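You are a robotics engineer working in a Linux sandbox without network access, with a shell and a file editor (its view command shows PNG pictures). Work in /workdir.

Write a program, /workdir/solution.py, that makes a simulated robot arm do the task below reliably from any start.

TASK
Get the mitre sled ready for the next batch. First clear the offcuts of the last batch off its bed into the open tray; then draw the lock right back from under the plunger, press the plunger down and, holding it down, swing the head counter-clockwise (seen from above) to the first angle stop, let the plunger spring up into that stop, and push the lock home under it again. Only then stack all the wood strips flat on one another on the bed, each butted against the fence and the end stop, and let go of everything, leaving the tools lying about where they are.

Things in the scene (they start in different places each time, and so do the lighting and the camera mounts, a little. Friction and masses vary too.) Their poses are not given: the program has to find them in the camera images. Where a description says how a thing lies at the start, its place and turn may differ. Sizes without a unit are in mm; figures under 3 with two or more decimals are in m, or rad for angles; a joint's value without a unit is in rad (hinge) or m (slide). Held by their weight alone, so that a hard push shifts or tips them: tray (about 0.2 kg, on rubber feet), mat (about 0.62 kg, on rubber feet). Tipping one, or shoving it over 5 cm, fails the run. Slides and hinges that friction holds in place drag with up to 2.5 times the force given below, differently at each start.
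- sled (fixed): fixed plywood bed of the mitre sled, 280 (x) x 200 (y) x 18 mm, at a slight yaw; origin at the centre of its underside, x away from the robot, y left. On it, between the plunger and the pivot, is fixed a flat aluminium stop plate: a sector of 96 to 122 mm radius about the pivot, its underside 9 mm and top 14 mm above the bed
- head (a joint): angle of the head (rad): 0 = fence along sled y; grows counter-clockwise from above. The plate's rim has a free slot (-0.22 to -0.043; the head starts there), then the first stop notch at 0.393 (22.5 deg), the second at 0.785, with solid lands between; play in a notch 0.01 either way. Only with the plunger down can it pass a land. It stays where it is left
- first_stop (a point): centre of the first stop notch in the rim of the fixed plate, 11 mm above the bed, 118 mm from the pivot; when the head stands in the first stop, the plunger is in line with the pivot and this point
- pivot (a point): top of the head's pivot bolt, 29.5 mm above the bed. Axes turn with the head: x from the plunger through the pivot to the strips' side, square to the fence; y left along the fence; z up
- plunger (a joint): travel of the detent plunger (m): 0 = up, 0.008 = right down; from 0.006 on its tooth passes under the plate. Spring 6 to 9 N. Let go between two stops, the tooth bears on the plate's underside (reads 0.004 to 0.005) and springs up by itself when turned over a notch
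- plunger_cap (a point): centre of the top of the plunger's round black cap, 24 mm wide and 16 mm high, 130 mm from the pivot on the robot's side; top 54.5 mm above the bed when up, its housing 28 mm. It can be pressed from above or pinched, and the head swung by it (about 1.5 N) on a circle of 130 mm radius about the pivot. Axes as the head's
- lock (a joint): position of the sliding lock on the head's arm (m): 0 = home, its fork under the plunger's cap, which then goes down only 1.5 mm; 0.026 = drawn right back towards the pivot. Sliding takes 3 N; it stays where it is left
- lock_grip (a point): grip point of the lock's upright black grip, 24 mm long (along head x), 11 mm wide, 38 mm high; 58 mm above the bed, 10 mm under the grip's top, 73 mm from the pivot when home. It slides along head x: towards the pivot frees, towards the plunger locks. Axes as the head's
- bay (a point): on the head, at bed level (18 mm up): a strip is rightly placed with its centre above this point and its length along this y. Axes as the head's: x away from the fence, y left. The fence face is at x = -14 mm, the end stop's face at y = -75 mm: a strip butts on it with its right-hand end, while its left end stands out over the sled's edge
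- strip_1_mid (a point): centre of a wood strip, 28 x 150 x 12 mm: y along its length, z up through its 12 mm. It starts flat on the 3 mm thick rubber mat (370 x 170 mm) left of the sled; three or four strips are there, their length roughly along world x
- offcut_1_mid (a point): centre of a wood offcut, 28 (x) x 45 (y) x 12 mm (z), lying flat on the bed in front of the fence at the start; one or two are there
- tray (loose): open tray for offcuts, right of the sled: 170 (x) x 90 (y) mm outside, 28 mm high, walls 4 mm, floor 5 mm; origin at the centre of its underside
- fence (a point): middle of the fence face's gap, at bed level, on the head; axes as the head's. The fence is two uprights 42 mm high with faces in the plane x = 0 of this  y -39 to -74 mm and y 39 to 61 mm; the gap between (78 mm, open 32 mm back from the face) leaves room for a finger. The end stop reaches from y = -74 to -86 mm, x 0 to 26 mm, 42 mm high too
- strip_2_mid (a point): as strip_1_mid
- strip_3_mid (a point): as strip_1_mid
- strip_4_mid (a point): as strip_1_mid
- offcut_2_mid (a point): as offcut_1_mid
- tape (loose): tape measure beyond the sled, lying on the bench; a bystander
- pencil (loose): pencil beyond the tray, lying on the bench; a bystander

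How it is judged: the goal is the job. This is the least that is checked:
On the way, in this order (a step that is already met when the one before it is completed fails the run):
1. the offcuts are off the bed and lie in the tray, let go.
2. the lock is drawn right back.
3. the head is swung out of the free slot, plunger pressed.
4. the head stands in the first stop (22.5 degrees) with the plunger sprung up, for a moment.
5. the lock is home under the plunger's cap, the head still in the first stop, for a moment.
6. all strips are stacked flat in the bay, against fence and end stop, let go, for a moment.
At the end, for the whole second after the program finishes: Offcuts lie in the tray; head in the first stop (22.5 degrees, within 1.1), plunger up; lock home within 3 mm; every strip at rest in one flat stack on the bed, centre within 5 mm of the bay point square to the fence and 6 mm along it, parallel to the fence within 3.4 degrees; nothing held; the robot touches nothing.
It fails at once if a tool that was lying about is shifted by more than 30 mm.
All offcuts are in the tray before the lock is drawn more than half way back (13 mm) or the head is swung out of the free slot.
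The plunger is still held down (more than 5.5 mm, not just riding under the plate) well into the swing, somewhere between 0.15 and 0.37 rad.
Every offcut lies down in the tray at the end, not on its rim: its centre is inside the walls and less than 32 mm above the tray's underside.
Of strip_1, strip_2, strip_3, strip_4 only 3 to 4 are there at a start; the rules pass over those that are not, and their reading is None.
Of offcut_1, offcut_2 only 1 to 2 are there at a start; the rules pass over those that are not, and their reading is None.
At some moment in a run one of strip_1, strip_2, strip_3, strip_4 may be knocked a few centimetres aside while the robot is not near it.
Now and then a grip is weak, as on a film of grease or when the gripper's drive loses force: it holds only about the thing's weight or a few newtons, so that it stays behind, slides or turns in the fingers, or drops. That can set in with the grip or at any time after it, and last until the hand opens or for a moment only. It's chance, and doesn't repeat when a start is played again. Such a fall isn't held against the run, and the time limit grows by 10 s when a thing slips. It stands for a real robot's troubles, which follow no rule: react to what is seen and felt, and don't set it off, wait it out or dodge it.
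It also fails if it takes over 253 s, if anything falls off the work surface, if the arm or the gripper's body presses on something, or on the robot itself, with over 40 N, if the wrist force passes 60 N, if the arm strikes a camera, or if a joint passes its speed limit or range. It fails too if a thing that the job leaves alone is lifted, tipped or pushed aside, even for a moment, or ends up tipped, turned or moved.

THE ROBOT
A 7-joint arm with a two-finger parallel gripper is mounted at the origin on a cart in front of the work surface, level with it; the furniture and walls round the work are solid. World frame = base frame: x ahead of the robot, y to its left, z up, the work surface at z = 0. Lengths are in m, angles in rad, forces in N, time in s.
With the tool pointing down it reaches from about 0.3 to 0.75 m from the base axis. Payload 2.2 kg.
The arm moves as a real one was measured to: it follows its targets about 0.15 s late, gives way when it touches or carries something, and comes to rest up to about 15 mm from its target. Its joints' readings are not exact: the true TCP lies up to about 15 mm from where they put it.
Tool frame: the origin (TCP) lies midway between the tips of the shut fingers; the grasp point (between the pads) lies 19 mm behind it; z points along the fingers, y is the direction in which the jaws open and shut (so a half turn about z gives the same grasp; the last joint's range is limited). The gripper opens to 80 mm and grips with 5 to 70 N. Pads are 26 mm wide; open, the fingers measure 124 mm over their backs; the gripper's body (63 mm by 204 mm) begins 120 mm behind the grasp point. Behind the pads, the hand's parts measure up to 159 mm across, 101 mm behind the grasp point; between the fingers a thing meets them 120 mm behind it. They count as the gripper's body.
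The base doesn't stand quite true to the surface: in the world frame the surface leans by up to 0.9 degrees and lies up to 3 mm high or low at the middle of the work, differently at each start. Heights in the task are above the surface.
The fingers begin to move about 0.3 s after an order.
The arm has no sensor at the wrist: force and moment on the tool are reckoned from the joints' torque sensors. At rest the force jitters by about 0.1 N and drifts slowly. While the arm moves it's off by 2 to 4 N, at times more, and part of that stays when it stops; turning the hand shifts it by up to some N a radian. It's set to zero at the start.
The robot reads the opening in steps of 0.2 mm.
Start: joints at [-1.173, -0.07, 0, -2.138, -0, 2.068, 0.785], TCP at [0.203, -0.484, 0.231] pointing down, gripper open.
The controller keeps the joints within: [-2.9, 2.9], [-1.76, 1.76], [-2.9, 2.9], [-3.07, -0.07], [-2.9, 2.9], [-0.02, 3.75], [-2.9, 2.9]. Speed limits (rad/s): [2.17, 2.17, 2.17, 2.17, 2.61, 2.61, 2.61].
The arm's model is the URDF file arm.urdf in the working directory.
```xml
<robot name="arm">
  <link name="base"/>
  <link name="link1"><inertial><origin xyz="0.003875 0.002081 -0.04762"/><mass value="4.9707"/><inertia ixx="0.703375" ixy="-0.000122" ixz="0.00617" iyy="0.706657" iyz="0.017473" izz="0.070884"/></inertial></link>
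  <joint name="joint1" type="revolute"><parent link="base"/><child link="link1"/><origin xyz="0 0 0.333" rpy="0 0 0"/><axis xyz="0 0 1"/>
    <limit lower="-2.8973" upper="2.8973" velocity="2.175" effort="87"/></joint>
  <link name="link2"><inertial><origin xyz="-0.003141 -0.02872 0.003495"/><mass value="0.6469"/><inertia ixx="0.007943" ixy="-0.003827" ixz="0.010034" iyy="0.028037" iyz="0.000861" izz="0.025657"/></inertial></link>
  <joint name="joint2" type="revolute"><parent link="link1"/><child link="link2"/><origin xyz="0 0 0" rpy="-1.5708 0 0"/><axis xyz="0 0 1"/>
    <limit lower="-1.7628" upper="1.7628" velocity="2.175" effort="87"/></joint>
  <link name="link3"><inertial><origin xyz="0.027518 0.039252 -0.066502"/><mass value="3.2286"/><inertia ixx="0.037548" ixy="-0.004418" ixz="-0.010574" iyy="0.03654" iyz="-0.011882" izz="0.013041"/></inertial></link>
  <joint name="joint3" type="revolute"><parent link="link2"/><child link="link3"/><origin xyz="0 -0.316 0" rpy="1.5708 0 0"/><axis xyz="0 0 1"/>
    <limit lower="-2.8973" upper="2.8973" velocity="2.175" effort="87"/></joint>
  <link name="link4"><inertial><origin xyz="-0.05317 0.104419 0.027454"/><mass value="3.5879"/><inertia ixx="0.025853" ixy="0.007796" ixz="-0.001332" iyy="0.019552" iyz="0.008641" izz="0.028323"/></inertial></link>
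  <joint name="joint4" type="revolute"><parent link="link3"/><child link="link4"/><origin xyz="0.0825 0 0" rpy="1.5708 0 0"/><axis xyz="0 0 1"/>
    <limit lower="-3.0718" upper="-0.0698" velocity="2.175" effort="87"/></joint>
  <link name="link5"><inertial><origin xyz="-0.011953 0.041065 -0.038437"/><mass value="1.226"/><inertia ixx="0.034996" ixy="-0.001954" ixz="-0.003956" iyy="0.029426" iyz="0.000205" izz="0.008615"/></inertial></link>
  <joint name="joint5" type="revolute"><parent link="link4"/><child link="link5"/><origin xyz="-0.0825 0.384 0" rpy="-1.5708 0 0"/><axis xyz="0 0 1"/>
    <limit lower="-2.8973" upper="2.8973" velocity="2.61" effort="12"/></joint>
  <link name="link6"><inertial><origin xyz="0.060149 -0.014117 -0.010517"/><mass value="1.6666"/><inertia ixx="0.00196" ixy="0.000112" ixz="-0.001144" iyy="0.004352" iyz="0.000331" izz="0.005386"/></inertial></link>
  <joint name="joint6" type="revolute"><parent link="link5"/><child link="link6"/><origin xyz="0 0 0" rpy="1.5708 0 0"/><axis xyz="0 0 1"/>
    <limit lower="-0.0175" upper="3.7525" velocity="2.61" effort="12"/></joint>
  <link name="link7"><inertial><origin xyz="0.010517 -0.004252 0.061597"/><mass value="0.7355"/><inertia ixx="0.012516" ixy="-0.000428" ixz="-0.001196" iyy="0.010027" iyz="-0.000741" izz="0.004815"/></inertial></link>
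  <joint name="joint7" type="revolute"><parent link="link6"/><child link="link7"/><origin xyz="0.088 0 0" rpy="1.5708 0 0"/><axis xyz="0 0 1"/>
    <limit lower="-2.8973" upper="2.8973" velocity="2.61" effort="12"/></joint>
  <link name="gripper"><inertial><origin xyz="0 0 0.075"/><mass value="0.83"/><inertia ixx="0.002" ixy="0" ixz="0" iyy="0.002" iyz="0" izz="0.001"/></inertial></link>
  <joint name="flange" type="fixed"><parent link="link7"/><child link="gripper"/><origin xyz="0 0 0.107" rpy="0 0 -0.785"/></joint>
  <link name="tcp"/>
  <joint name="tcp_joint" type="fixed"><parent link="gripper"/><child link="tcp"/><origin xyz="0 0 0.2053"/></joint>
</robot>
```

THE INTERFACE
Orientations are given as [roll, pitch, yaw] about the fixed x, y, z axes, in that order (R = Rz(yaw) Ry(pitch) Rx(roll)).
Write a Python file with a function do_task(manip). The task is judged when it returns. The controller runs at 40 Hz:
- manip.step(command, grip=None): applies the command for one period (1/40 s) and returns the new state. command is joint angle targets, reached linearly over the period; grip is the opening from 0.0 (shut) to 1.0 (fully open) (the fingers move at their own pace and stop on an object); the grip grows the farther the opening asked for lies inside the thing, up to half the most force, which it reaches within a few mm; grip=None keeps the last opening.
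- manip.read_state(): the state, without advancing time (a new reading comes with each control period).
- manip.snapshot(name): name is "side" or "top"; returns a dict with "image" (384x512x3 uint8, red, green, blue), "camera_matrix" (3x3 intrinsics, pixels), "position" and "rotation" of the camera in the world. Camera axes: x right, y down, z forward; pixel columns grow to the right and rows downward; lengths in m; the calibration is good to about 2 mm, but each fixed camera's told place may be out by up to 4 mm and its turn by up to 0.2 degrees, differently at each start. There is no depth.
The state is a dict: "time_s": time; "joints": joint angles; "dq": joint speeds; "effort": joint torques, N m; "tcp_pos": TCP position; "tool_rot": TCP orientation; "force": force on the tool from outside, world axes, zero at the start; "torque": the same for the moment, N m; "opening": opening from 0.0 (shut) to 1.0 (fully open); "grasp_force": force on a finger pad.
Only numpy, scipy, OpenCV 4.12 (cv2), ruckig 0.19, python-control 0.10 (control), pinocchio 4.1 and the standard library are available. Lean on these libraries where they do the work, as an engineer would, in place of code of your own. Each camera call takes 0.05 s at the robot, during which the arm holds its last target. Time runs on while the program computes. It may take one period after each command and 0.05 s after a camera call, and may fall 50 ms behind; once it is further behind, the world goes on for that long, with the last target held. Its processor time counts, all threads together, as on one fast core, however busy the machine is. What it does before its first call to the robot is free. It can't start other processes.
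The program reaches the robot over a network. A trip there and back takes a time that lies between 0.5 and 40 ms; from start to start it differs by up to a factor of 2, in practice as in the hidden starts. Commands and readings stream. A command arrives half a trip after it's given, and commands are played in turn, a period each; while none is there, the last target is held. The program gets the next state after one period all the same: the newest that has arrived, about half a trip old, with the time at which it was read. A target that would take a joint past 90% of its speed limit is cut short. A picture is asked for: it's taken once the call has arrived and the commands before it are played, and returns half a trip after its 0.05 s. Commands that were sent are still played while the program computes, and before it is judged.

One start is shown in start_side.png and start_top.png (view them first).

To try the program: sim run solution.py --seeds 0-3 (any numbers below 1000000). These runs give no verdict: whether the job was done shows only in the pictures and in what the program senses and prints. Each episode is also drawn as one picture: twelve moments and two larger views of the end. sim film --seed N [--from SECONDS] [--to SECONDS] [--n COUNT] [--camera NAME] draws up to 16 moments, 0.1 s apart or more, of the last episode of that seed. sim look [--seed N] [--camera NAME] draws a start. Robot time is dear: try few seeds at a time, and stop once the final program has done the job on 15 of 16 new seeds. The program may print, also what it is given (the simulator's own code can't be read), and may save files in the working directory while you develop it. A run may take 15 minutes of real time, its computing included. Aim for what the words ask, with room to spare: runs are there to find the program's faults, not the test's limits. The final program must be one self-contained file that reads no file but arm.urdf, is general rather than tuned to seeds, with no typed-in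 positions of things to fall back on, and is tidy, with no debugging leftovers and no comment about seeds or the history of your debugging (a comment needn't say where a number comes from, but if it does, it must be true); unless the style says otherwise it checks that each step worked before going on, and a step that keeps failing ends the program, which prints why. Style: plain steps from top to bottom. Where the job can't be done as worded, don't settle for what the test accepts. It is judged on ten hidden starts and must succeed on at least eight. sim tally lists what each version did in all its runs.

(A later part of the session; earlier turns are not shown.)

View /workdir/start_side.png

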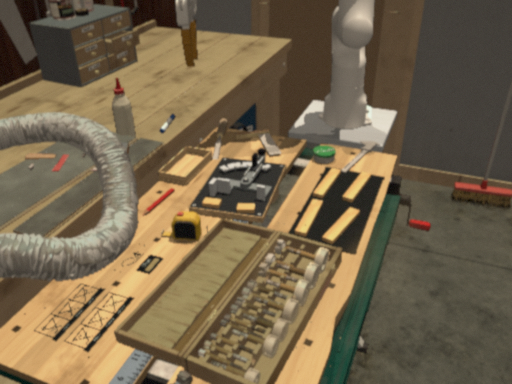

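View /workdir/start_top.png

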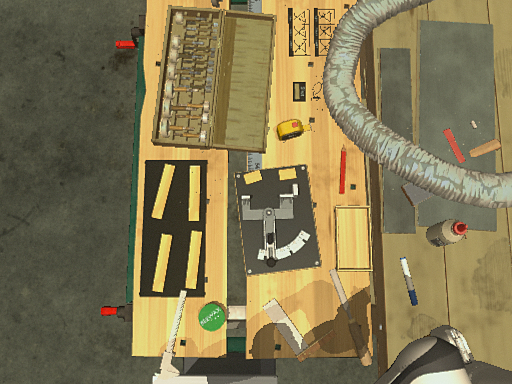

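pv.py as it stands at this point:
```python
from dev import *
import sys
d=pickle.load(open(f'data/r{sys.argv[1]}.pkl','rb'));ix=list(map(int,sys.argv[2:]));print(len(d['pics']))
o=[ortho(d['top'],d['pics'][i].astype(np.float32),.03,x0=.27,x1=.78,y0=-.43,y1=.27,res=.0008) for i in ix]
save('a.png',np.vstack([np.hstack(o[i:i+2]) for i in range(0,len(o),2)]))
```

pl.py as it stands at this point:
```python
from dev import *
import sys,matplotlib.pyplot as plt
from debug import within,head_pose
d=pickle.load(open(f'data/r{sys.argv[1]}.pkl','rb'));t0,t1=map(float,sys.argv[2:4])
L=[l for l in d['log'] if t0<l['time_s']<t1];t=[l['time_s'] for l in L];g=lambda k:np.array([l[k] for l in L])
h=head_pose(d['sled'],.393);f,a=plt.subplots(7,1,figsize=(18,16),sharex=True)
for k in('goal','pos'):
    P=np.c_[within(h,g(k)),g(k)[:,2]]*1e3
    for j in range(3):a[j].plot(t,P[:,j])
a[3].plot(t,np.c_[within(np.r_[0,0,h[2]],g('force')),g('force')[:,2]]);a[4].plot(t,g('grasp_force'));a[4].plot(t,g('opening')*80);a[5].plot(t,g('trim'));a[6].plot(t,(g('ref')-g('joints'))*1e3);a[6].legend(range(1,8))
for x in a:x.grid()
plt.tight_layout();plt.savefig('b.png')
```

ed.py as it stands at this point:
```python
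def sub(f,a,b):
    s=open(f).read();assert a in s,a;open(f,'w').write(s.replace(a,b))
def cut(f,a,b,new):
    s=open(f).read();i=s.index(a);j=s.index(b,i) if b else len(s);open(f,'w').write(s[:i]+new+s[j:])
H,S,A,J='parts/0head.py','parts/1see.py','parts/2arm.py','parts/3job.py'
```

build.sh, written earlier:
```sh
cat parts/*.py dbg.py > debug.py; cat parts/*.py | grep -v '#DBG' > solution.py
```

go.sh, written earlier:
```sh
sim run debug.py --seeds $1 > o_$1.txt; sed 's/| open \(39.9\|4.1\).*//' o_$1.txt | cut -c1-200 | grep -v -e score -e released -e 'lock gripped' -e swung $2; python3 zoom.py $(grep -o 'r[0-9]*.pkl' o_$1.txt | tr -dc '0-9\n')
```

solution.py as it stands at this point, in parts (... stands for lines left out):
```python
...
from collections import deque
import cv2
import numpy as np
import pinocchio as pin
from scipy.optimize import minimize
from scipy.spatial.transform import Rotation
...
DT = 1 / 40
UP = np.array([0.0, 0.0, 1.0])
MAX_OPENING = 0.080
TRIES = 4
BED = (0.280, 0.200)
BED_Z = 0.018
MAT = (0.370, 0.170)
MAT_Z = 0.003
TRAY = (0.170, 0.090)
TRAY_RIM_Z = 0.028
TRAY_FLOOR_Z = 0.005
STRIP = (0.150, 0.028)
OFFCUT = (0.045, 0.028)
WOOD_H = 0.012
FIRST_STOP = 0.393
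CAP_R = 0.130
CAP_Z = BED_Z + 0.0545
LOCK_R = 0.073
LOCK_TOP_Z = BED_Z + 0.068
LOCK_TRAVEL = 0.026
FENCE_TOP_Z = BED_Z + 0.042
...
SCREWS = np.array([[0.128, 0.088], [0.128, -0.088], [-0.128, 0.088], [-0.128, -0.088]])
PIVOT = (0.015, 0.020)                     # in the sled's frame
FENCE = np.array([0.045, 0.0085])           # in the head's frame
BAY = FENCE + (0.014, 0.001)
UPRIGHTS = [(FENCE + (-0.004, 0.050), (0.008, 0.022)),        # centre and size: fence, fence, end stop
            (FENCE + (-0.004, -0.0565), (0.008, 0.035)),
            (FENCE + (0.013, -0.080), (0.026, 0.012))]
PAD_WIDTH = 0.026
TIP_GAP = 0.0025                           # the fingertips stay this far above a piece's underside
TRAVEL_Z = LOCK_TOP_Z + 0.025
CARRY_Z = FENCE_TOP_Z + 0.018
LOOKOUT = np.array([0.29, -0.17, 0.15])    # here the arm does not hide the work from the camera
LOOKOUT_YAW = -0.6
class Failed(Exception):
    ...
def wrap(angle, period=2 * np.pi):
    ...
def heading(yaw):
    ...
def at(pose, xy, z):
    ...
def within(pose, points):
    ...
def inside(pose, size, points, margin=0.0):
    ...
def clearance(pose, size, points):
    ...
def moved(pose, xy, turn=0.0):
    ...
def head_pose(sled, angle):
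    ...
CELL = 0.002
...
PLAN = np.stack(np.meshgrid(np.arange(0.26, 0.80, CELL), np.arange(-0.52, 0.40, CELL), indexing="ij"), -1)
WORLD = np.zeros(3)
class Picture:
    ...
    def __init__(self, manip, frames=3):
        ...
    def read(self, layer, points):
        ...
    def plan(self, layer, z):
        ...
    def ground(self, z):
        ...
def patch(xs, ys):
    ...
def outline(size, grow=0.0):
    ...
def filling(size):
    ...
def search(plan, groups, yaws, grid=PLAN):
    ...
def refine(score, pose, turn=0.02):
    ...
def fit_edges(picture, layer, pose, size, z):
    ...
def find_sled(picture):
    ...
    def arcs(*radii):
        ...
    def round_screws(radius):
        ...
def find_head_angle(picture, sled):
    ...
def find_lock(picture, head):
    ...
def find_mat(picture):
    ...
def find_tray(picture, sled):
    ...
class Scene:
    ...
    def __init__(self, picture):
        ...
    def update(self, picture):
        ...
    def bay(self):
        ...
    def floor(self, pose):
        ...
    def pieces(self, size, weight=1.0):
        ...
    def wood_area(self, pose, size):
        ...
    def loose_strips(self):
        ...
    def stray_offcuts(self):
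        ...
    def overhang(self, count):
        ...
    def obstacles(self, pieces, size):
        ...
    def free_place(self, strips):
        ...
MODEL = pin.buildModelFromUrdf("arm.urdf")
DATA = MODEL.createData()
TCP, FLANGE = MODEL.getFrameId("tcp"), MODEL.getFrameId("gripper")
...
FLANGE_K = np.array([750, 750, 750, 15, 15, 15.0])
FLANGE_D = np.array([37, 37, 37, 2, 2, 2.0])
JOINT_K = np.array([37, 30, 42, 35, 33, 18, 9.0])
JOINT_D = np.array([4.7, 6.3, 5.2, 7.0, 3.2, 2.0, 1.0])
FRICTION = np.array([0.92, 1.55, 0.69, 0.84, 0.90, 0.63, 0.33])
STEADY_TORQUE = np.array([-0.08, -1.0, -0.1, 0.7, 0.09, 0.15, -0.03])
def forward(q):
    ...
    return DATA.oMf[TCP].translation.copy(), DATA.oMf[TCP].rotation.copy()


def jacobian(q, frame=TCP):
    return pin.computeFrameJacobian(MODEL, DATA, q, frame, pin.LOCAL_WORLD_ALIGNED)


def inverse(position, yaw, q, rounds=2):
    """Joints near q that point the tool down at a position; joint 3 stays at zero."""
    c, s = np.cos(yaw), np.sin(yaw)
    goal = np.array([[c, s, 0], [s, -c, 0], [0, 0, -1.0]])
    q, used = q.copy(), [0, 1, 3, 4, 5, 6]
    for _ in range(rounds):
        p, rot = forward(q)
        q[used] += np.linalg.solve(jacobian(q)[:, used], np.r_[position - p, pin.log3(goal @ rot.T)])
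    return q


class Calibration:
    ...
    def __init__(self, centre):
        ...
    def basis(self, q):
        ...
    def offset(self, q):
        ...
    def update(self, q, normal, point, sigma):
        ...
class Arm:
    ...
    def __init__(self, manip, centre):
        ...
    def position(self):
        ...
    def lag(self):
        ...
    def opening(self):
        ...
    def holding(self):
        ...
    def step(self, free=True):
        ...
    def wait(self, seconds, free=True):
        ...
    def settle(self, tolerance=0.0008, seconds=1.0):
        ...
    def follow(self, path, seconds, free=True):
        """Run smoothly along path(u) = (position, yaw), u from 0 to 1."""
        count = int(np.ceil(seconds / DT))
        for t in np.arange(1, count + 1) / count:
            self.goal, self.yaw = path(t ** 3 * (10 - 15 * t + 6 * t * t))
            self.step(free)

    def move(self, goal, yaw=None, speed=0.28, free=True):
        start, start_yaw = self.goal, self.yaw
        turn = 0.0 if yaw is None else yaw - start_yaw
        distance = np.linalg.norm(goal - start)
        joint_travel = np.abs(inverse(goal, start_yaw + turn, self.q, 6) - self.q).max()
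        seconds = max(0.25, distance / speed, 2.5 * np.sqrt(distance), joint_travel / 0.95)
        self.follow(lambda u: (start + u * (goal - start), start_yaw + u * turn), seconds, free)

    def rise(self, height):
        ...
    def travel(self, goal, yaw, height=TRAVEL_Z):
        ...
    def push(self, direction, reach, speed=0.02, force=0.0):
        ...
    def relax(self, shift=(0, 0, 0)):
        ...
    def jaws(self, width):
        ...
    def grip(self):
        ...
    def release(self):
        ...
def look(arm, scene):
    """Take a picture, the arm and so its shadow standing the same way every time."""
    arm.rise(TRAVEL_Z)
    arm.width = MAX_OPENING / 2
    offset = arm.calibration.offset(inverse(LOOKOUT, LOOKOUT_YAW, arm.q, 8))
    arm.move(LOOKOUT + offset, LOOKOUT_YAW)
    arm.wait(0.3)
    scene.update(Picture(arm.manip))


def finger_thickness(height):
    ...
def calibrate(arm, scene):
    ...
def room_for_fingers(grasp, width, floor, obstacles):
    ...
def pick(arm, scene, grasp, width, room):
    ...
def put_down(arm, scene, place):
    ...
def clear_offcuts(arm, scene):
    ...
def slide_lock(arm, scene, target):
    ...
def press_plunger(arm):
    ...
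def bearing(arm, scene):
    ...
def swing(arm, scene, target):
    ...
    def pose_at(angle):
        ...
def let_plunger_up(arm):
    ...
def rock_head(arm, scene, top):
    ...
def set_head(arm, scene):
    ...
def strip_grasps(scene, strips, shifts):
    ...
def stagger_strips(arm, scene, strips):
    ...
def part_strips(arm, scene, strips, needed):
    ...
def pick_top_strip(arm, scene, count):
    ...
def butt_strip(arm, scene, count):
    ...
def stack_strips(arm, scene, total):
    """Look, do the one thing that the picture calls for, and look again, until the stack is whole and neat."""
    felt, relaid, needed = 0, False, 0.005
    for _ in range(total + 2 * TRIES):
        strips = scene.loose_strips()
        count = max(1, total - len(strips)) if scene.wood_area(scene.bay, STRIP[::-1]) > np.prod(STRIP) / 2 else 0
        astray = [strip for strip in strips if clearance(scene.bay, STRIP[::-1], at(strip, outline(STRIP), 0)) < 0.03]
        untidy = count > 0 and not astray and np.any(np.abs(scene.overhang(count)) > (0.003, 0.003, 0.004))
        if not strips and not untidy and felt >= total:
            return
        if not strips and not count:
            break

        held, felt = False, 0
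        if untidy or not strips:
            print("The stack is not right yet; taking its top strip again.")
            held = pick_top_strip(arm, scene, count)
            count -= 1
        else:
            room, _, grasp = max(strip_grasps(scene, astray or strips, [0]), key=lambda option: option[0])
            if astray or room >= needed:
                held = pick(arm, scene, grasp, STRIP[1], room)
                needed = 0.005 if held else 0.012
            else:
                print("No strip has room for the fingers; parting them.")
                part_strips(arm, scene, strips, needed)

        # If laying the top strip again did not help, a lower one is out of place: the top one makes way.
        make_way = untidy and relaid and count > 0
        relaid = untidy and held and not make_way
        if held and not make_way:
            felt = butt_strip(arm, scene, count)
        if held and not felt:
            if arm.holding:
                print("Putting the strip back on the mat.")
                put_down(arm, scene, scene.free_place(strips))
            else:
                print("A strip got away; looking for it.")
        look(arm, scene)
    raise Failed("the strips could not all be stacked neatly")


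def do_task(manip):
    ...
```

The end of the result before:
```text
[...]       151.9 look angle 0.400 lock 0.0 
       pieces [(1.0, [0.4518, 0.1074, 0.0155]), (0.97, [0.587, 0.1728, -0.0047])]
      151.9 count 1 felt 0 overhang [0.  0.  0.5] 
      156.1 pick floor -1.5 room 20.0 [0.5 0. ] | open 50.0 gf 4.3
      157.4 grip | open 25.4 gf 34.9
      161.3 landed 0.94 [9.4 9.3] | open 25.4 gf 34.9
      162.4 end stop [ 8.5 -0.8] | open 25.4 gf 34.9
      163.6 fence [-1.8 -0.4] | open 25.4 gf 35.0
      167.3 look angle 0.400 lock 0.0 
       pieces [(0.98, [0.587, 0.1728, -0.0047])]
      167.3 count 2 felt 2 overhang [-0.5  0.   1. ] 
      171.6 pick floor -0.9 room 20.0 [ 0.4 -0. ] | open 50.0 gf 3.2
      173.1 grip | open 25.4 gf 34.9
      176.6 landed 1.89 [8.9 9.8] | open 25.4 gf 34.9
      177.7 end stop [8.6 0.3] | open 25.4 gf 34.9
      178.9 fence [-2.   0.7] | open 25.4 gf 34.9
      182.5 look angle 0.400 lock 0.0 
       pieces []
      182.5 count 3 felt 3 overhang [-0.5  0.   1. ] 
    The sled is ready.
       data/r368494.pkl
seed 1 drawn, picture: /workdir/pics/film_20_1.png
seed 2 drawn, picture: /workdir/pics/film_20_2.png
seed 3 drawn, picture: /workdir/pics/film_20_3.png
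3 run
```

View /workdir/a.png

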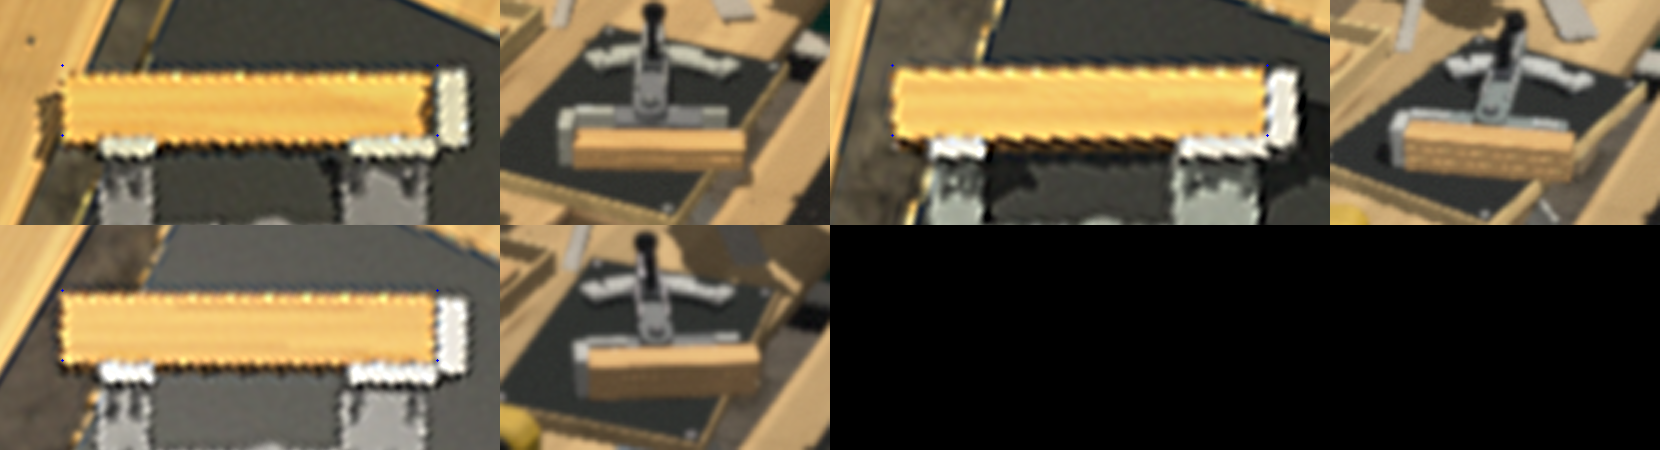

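```bash
cd /workdir; python3 pv.py 406050 0 5; python3 pl.py 368494 91 139
```

View /workdir/a.png

View /workdir/b.png

View /workdir/pics/film_20_1.png

```text
17
```

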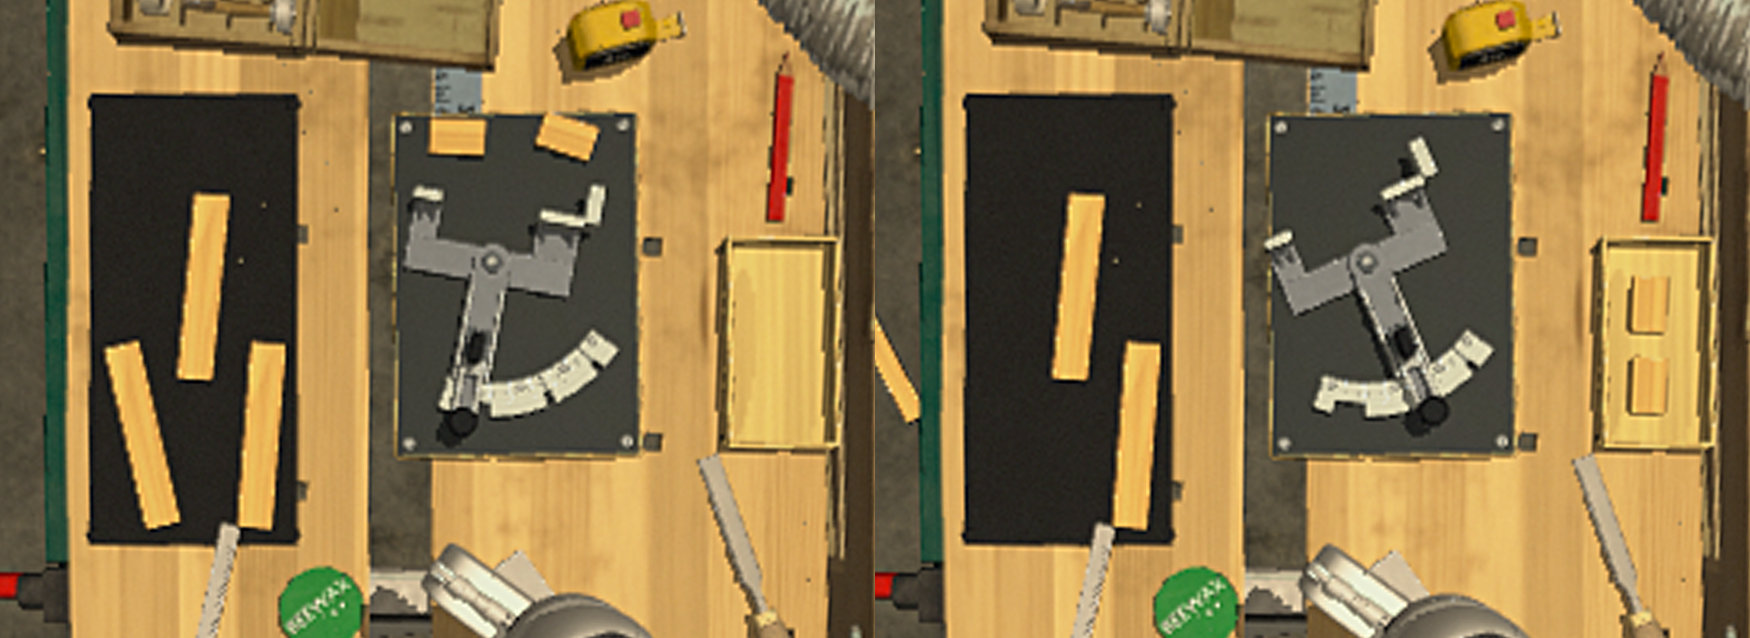

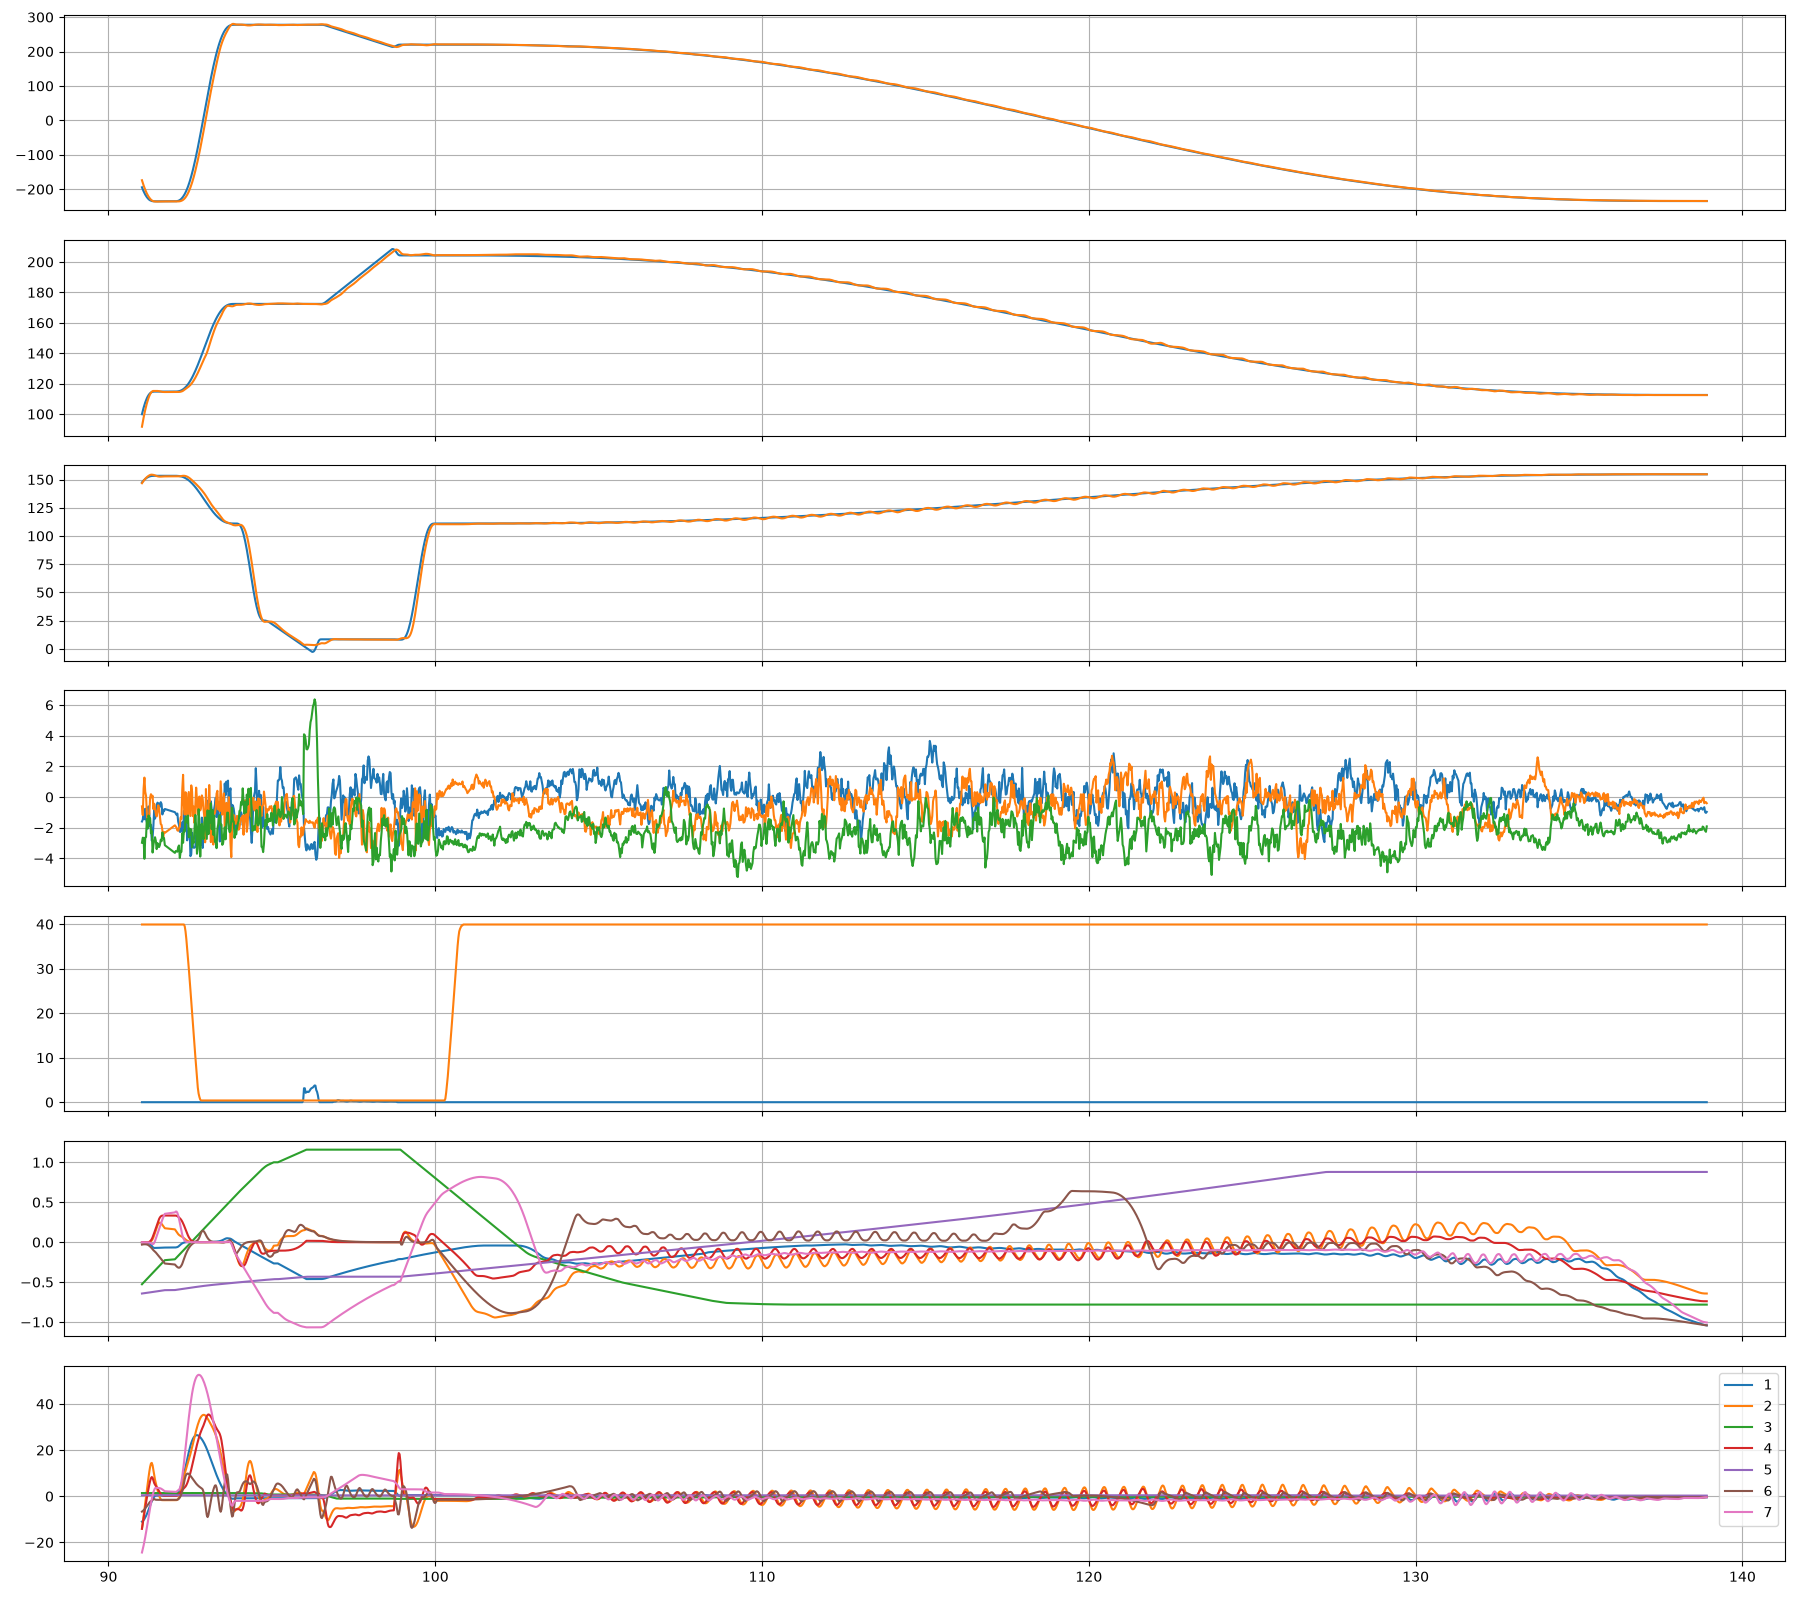

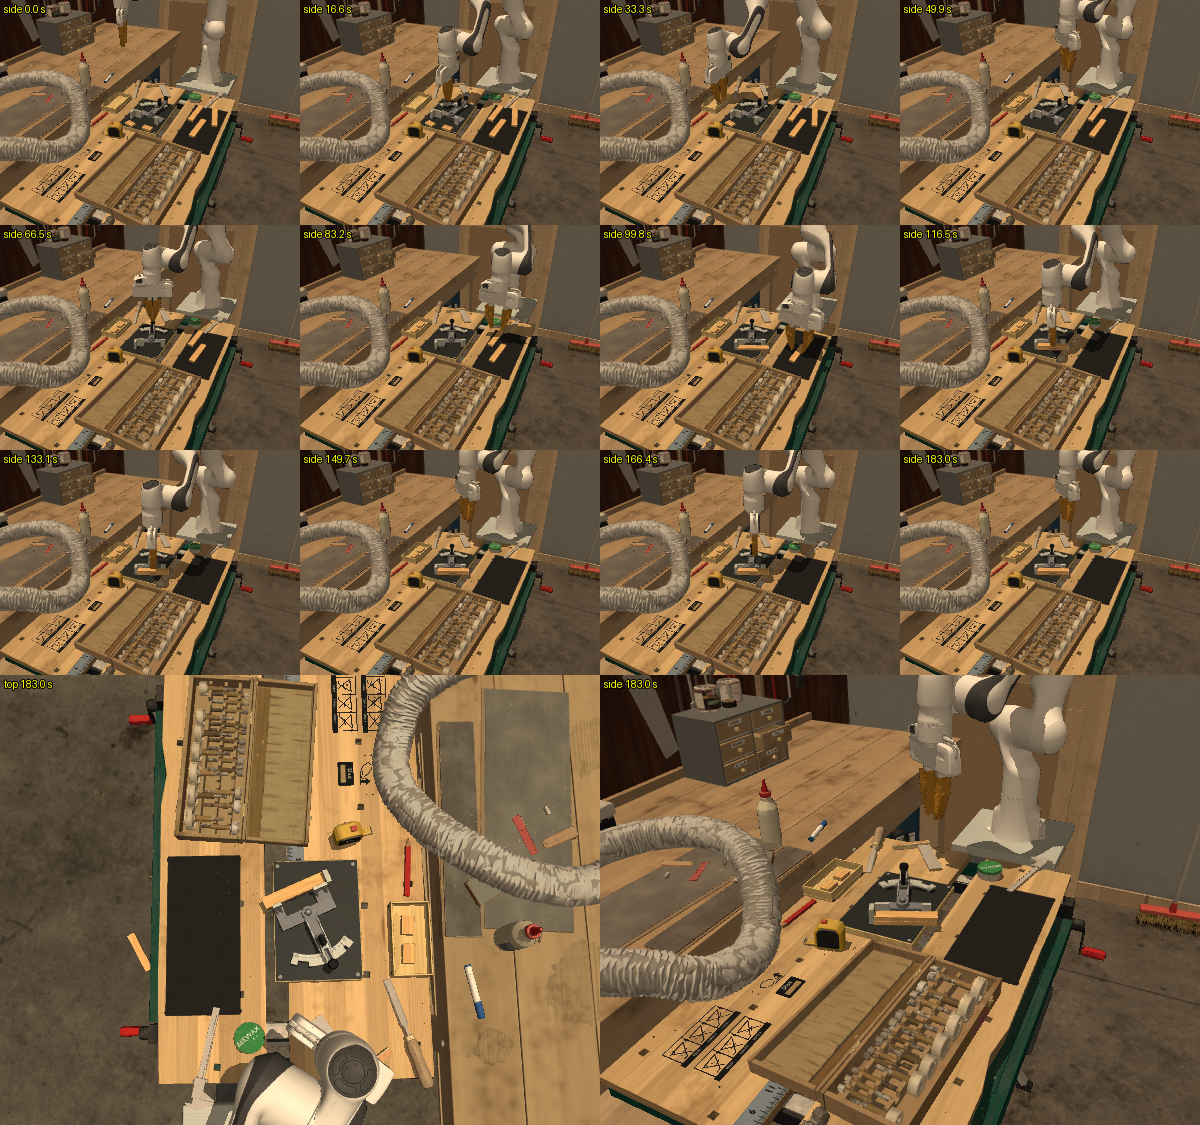

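```bash
cd /workdir; python3 - <<'E'
from ed import *
sub(A,'''    def move(self''','''    def joints_for(self, goal, yaw):
        """Roughly the joints at the end of a straight move."""
        q = self.q
        for u in np.linspace(0, 1, 2 + int(np.linalg.norm(goal - self.goal) / 0.05 + abs(yaw - self.yaw))):
            q = inverse(self.goal + u * (goal - self.goal), self.yaw + u * (yaw - self.yaw), q)
        return q

    def move(self''')
sub(A,'inverse(goal, start_yaw + turn, self.q, 6)','self.joints_for(goal, start_yaw + turn)')
sub(A,'def inverse(position, yaw, q, rounds=2)','def inverse(position, yaw, q)')
sub(A,'range(rounds)','range(2)')
sub(J,'inverse(LOOKOUT, LOOKOUT_YAW, arm.q, 8)','arm.joints_for(LOOKOUT, LOOKOUT_YAW)')
sub(J,'''        if not strips and not count:
            break
''','''        if not strips and not untidy and (felt or not count):
            raise Failed(f"only {felt} of {total} strips are stacked, and no other is to be seen on the bench")
''')
E
sh build.sh; sed -i 's/-e swung/-e swung -e calib -e "grip |" -e "end stop" -e " head " -e "lock pushed" -e pieces/' go.sh; sh go.sh 4-9
```

View /workdir/a.png

```text
seed 4: ran (153.96 s, 2.58 s of it while the program computed)
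  peaks (forces smoothed over 0.04 s; joint_speed as a share of its limit): {'wrist_N': 21.88, 'joint_speed': 0.72}
  printed:
      2.8 look angle -0.090 lock -0.5 
      27.9 pick floor 0.3 room 20.0 [0.7 0.3] | open 67.1 gf 2.9
      33.1 put down [ 467.5 -356.1    6.7] | open 42.2 gf 35.0
      36.7 look angle -0.090 lock 0.0 
      41.8 pick floor 0.3 room 20.0 [ 0.3 -0.1] | open 67.1 gf 3.0
      47.0 put down [ 533.7 -355.8    6.9] | open 42.2 gf 34.9
      50.7 look angle -0.090 lock -0.5 
      59.9 look angle -0.100 lock 25.0 
      63.7 pressed 8.8 
      70.4 risen 9.4 
      72.4 look angle 0.396 lock 25.0 
      81.6 look angle 0.394 lock -1.0 
      81.6 count 0 felt 0 overhang [40.5 -8.   3.5] 
      85.7 pick floor 0.4 room 20.0 [-0.9 -0.1] | open 50.0 gf 4.5
    A strip got away; looking for it.
      89.8 look angle 0.394 lock -1.0 
      89.8 count 0 felt 0 overhang [40.5 -8.   3.5] 
      94.0 pick floor -0.5 room 20.0 [-0.1  0.8] | open 50.0 gf 4.4
      99.6 landed -0.18 [8.7 9.9] | open 24.2 gf 35.0
      101.9 fence [-0.7 -1.4] | open 24.2 gf 34.9
      105.8 look angle 0.394 lock -1.0 
      105.8 count 1 felt 1 overhang [-0.5 -0.5  0. ] 
      110.1 pick floor -0.4 room 20.0 [-0.  -0.1] | open 50.0 gf 4.0
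      115.6 landed 0.81 [ 9. 10.] | open 24.2 gf 35.0
      117.9 fence [-0.6 -1.4] | open 24.2 gf 34.9
      121.7 look angle 0.394 lock -1.0 
      121.7 count 2 felt 2 overhang [-0.5 -0.5  0. ] 
      125.9 pick floor -0.6 room 20.0 [0.7 0.3] | open 50.0 gf 3.2
      130.7 landed 2.28 [ 7.8 10.2] | open 22.1 gf 35.0
      133.0 fence [-0.5 -1.8] | open 21.9 gf 35.1
      136.6 look angle 0.394 lock -1.0 
      136.6 count 3 felt 3 overhang [0. 0. 0.] 
      141.0 pick floor -0.6 room 20.0 [0.5 0.1] | open 50.0 gf 3.1
      146.1 landed 2.84 [ 7.9 10.3] | open 24.2 gf 35.0
      148.3 fence [-0.4 -1.5] | open 24.2 gf 34.9
      151.9 look angle 0.394 lock -1.0 
      151.9 count 4 felt 4 overhang [0. 0. 0.] 
    The sled is ready.
       data/r402888.pkl
seed 5: ran (160.17 s, 2.38 s of it while the program computed)
  peaks (forces smoothed over 0.04 s; joint_speed as a share of its limit): {'wrist_N': 21.9, 'joint_speed': 0.74}
  printed:
      2.8 look angle -0.136 lock 0.5 
      28.6 pick floor 0.4 room 20.0 [-0.7  1. ] | open 67.1 gf 2.3
      33.8 put down [ 473.4 -355.9    5.7] | open 42.2 gf 34.9
      37.5 look angle -0.136 lock 0.5 
      42.5 pick floor -0.4 room 20.0 [ 1.2 -0.3] | open 67.1 gf 2.4
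      47.5 put down [ 539.3 -356.2    5.1] | open 42.2 gf 35.0
      51.3 look angle -0.136 lock 0.5 
      59.9 look angle -0.156 lock 25.0 
      64.3 pressed 8.3 
      70.8 risen 5.1 
      74.7 rocked True 398.0 [-129.4    8.6] | open 36.2 gf 7.8
      77.3 cap rose 4.2 
      79.2 look angle 0.386 lock 24.5 
      87.8 look angle 0.386 lock -1.0 
      87.8 count 0 felt 0 overhang [37.  -8.   5.5] 
      92.6 pick floor 2.4 room 20.0 [-0.9 -0. ] | open 50.0 gf 3.2
      98.2 landed -0.05 [8.7 9.6] | open 25.4 gf 34.9
      100.5 fence [-0.8 -0.6] | open 25.4 gf 35.0
      104.3 look angle 0.386 lock -1.0 
      104.3 count 1 felt 1 overhang [-0.5 -1.5  0. ] 
    No strip has room for the fingers; parting them.
      113.2 look angle 0.386 lock -1.0 
      113.2 count 1 felt 0 overhang [-0.5 -1.  -0.5] 
    No strip has room for the fingers; parting them.
      118.1 pick floor 2.8 room 20.0 [-0.8 -0.1] | open 50.0 gf 3.4
      122.7 put down [509.2 169.8   8.3] | open 25.4 gf 34.9
      126.6 look angle 0.386 lock -1.0 
      126.6 count 1 felt 0 overhang [-0.5 -1.   0. ] 
      130.9 pick floor 3.8 room 20.0 [ 0.2 -0. ] | open 50.0 gf 3.8
      136.3 landed 0.95 [9.2 9.4] | open 25.4 gf 35.0
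      138.6 fence [-0.8 -2.3] | open 25.4 gf 35.0
      142.4 look angle 0.386 lock -1.0 
      142.4 count 2 felt 2 overhang [-0.5 -1.   0. ] 
      146.9 pick floor 2.6 room 20.0 [-0.4 -0.3] | open 50.0 gf 4.2
      151.9 landed 1.97 [8.6 9.8] | open 25.4 gf 34.9
      154.2 fence [-1.1 -1.9] | open 25.4 gf 35.0
      157.9 look angle 0.386 lock -1.0 
      157.9 count 3 felt 3 overhang [-0.5 -1.   0. ] 
    The sled is ready.
       data/r365051.pkl
seed 6: ran (123.87 s, 1.45 s of it while the program computed)
  peaks (forces smoothed over 0.04 s; joint_speed as a share of its limit): {'wrist_N': 21.78, 'joint_speed': 0.68}
  printed:
      2.4 look angle -0.088 lock 1.0 
      27.2 pick floor -0.1 room 20.0 [ 1.3 -0.4] | open 67.1 gf 2.3
      32.2 put down [ 473.4 -357.1    6.4] | open 42.2 gf 35.0
      35.9 look angle -0.088 lock 1.0 
      44.3 look angle -0.110 lock 24.0 
      48.1 pressed 8.2 
      54.2 risen 9.2 
      56.2 look angle 0.392 lock 24.5 
      64.8 look angle 0.390 lock -0.5 
      64.8 count 0 felt 0 overhang [-8. -8.  5.] 
      69.2 pick floor 2.5 room 20.0 [-0.1  0.1] | open 50.0 gf 3.9
    A strip got away; looking for it.
      73.9 look angle 0.390 lock -0.5 
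      73.9 count 0 felt 0 overhang [-8.  -8.   5.5] 
      79.1 pick floor 0.9 room 20.0 [-1.6  0.4] | open 50.0 gf 2.2
      84.6 landed -0.10 [ 8.2 10. ] | open 24.0 gf 35.0
      86.8 fence [-0.7  1.4] | open 24.0 gf 35.0
      90.7 look angle 0.388 lock -0.5 
      90.7 count 2 felt 1 overhang [-2.  -2.   0.5] 
      95.0 pick floor 1.6 room 20.0 [ 0.3 -0.1] | open 50.0 gf 4.0
      100.5 landed 0.84 [9.1 9.3] | open 24.2 gf 35.0
      102.6 fence [-0.6  0.7] | open 24.2 gf 35.0
      106.4 look angle 0.388 lock -0.5 
      106.4 count 3 felt 2 overhang [-2.  -2.   0.5] 
      111.2 pick floor 1.0 room 20.0 [-0.4 -0.3] | open 50.0 gf 4.5
      116.1 landed 1.85 [8.5 9.9] | open 24.2 gf 35.0
      118.3 fence [-0.6  0.7] | open 24.2 gf 35.0
      122.0 look angle 0.386 lock -0.5 
      122.0 count 4 felt 3 overhang [-2.  -2.5  0.5] 
    Stopped: only 3 of 4 strips are stacked, and no other is to be seen on the bench.
       data/r388221.pkl
seed 7: ran (167.1 s, 2.09 s of it while the program computed)
  peaks (forces smoothed over 0.04 s; joint_speed as a share of its limit): {'wrist_N': 22.03, 'joint_speed': 0.7}
  printed:
      2.5 look angle -0.150 lock -1.0 
      27.5 pick floor -0.4 room 20.0 [ 0.6 -0.2] | open 67.1 gf 3.2
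      32.7 put down [ 481.8 -353.2    4.5] | open 42.2 gf 35.0
      36.3 look angle -0.150 lock -1.0 
      41.2 pick floor 0.3 room 20.0 [ 0.5 -0.4] | open 67.1 gf 3.2
      46.5 put down [ 547.5 -354.7    4.5] | open 42.2 gf 35.0
      50.2 look angle -0.150 lock -1.0 
      58.7 look angle -0.172 lock 24.5 
      62.7 pressed 8.1 
      69.0 risen 5.1 
      73.0 rocked True 396.0 [-129.2    8.1] | open 36.2 gf 7.9
      75.6 cap rose 4.3 
      77.4 look angle 0.390 lock 23.5 
      86.4 look angle 0.390 lock -1.0 
      86.4 count 0 felt 0 overhang [37.5 -8.  20. ] 
      90.7 pick floor 2.9 room 20.0 [0.9 0.2] | open 50.0 gf 3.5
      96.7 landed -0.06 [ 7.9 10.1] | open 25.4 gf 34.9
      99.0 fence [-1. -1.] | open 25.4 gf 35.0
      102.8 look angle 0.390 lock -1.0 
      102.8 count 1 felt 1 overhang [-0.5 -0.5  0.5] 
      107.0 pick floor 3.4 room 20.0 [-0.3  0.5] | open 50.0 gf 4.1
    A strip got away; looking for it.
      111.3 look angle 0.390 lock -1.0 
      111.3 count 1 felt 0 overhang [-0.5 -0.5  0.5] 
      115.3 pick floor 1.6 room 20.0 [0.2 0.5] | open 50.0 gf 4.4
    A strip got away; looking for it.
      119.6 look angle 0.390 lock -1.0 
      119.6 count 1 felt 0 overhang [-0.5 -0.5  0.5] 
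      124.5 pick floor 1.6 room 20.0 [0.2 0.5] | open 50.0 gf 4.3
      129.8 landed 0.89 [9.  9.8] | open 24.2 gf 35.0
      132.2 fence [-1.8 -1.5] | open 24.2 gf 35.0
      136.0 look angle 0.386 lock -1.0 
      136.0 count 2 felt 2 overhang [-0.5 -0.5  0.5] 
      140.0 pick floor 2.6 room 20.0 [1.2 0.4] | open 50.0 gf 4.0
      145.1 landed 1.87 [ 8.  10.1] | open 24.2 gf 35.0
      147.4 fence [-1.9 -2.3] | open 24.2 gf 35.0
      151.1 look angle 0.386 lock -1.0 
      151.1 count 3 felt 3 overhang [-0.5 -1.   0.5] 
      155.0 pick floor 3.4 room 20.0 [1.1 0.1] | open 50.0 gf 3.2
      159.2 landed 3.03 [ 7.9 10.4] | open 24.0 gf 34.9
      161.6 fence [-2.4 -2.7] | open 23.8 gf 35.0
      165.2 look angle 0.386 lock -1.0 
      165.2 count 4 felt 4 overhang [-1.  -1.   0.5] 
    The sled is ready.
       data/r381350.pkl
seed 8: ran (175.77 s, 2.76 s of it while the program computed)
  peaks (forces smoothed over 0.04 s; joint_speed as a share of its limit): {'wrist_N': 19.95, 'joint_speed': 0.71}
  printed:
      2.5 look angle -0.170 lock 0.0 
      27.6 pick floor 0.6 room 20.0 [0.3 0.6] | open 67.1 gf 2.9
      32.8 put down [ 471.3 -360.     8.6] | open 40.1 gf 35.0
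      36.4 look angle -0.170 lock 0.0 
      44.8 look angle -0.174 lock 24.5 
      49.2 pressed 10.8 
      56.0 risen 11.3 
      58.1 look angle 0.394 lock 25.5 
      67.1 look angle 0.394 lock -0.5 
      67.1 count 0 felt 0 overhang [43.5 24.5 -6. ] 
      71.4 pick floor -0.5 room 20.0 [ 0.3 -0.3] | open 50.0 gf 4.2
      77.1 landed -0.17 [8.6 9.5] | open 24.2 gf 35.0
      79.4 fence [-1.6 -1. ] | open 24.2 gf 35.0
      83.3 look angle 0.394 lock -0.5 
      83.3 count 2 felt 1 overhang [-2.5 -2.   6.5] 
    The stack is not right yet; taking its top strip again.
      91.5 look angle 0.394 lock -0.5 
      91.5 count 2 felt 0 overhang [-2.5 -2.   6.5] 
    The stack is not right yet; taking its top strip again.
      99.7 look angle 0.394 lock -0.5 
      99.7 count 2 felt 0 overhang [-2.5 -2.   6.5] 
    The stack is not right yet; taking its top strip again.
      108.0 look angle 0.394 lock -0.5 
      108.0 count 2 felt 0 overhang [-2.5 -2.   6.5] 
    The stack is not right yet; taking its top strip again.
      116.2 look angle 0.394 lock -0.5 
      116.2 count 2 felt 0 overhang [-2.5 -2.   6.5] 
    The stack is not right yet; taking its top strip again.
      124.5 look angle 0.394 lock -0.5 
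      124.5 count 2 felt 0 overhang [-2.5 -2.   6.5] 
    The stack is not right yet; taking its top strip again.
      132.7 look angle 0.394 lock -0.5 
      132.7 count 2 felt 0 overhang [-2.5 -2.   6.5] 
    The stack is not right yet; taking its top strip again.
      141.0 look angle 0.394 lock -0.5 
      141.0 count 2 felt 0 overhang [-2.5 -2.   6.5] 
    The stack is not right yet; taking its top strip again.
      149.2 look angle 0.394 lock -0.5 
      149.2 count 2 felt 0 overhang [-2.5 -2.   6.5] 
    The stack is not right yet; taking its top strip again.
      157.4 look angle 0.394 lock -0.5 
      157.4 count 2 felt 0 overhang [-2.5 -2.   6.5] 
    The stack is not right yet; taking its top strip again.
      165.7 look angle 0.394 lock -0.5 
      165.7 count 2 felt 0 overhang [-2.5 -2.   6.5] 
    The stack is not right yet; taking its top strip again.
      173.9 look angle 0.394 lock -0.5 
    Stopped: the strips could not all be stacked neatly.
       data/r370789.pkl
seed 9: ran (124.03 s, 1.28 s of it while the program computed)
  peaks (forces smoothed over 0.04 s; joint_speed as a share of its limit): {'wrist_N': 21.7, 'joint_speed': 0.69}
  printed:
      2.5 look angle -0.090 lock -1.5 
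      27.2 pick floor 0.5 room 20.0 [-0.4  0.6] | open 67.1 gf 3.2
      32.4 put down [ 489.6 -352.     7.5] | open 42.2 gf 34.9
      36.0 look angle -0.090 lock -1.5 
      44.5 look angle -0.098 lock 24.0 
      48.6 pressed 8.8 
      54.8 risen 5.3 
      58.3 rocked False 394.0 [-129.1   12.1] | open 36.0 gf 1.8
      62.5 rocked True 394.0 [-128.6  -10.1] | open 36.2 gf 7.5
      65.1 cap rose 4.1 
      67.0 look angle 0.394 lock 26.0 
      76.0 look angle 0.394 lock 0.0 
      76.0 count 0 felt 0 overhang [43.5 -8.   3. ] 
      80.2 pick floor 0.1 room 20.0 [ 0.5 -0. ] | open 50.0 gf 3.2
      85.7 landed -0.08 [8.5 9.8] | open 25.4 gf 34.9
      88.0 fence [-0.9 -0.9] | open 25.4 gf 34.9
      91.9 look angle 0.394 lock 0.0 
      91.9 count 1 felt 1 overhang [0. 0. 0.] 
      96.2 pick floor 0.0 room 20.0 [0.6 0.1] | open 50.0 gf 3.1
      101.5 landed 0.90 [8.7 9.6] | open 25.4 gf 34.9
      103.7 fence [-0.9 -1.3] | open 25.4 gf 35.0
      107.5 look angle 0.394 lock 0.0 
      107.5 count 2 felt 2 overhang [0.  0.  0.5] 
      111.4 pick floor -0.1 room 20.0 [ 0.1 -0.2] | open 50.0 gf 4.3
      116.2 landed 1.92 [8.6 9.9] | open 25.4 gf 34.9
      118.4 fence [-0.9 -1.1] | open 25.4 gf 35.0
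      122.1 look angle 0.394 lock 0.0 
      122.1 count 3 felt 3 overhang [0.  0.5 0.5] 
    The sled is ready.
       data/r374993.pkl
seed 4 drawn, picture: /workdir/pics/film_26_4.png
seed 5 drawn, picture: /workdir/pics/film_26_5.png
seed 6 drawn, picture: /workdir/pics/film_26_6.png
seed 7 drawn, picture: /workdir/pics/film_26_7.png
seed 8 drawn, picture: /workdir/pics/film_26_8.png
seed 9 drawn, picture: /workdir/pics/film_26_9.png
6 run
```

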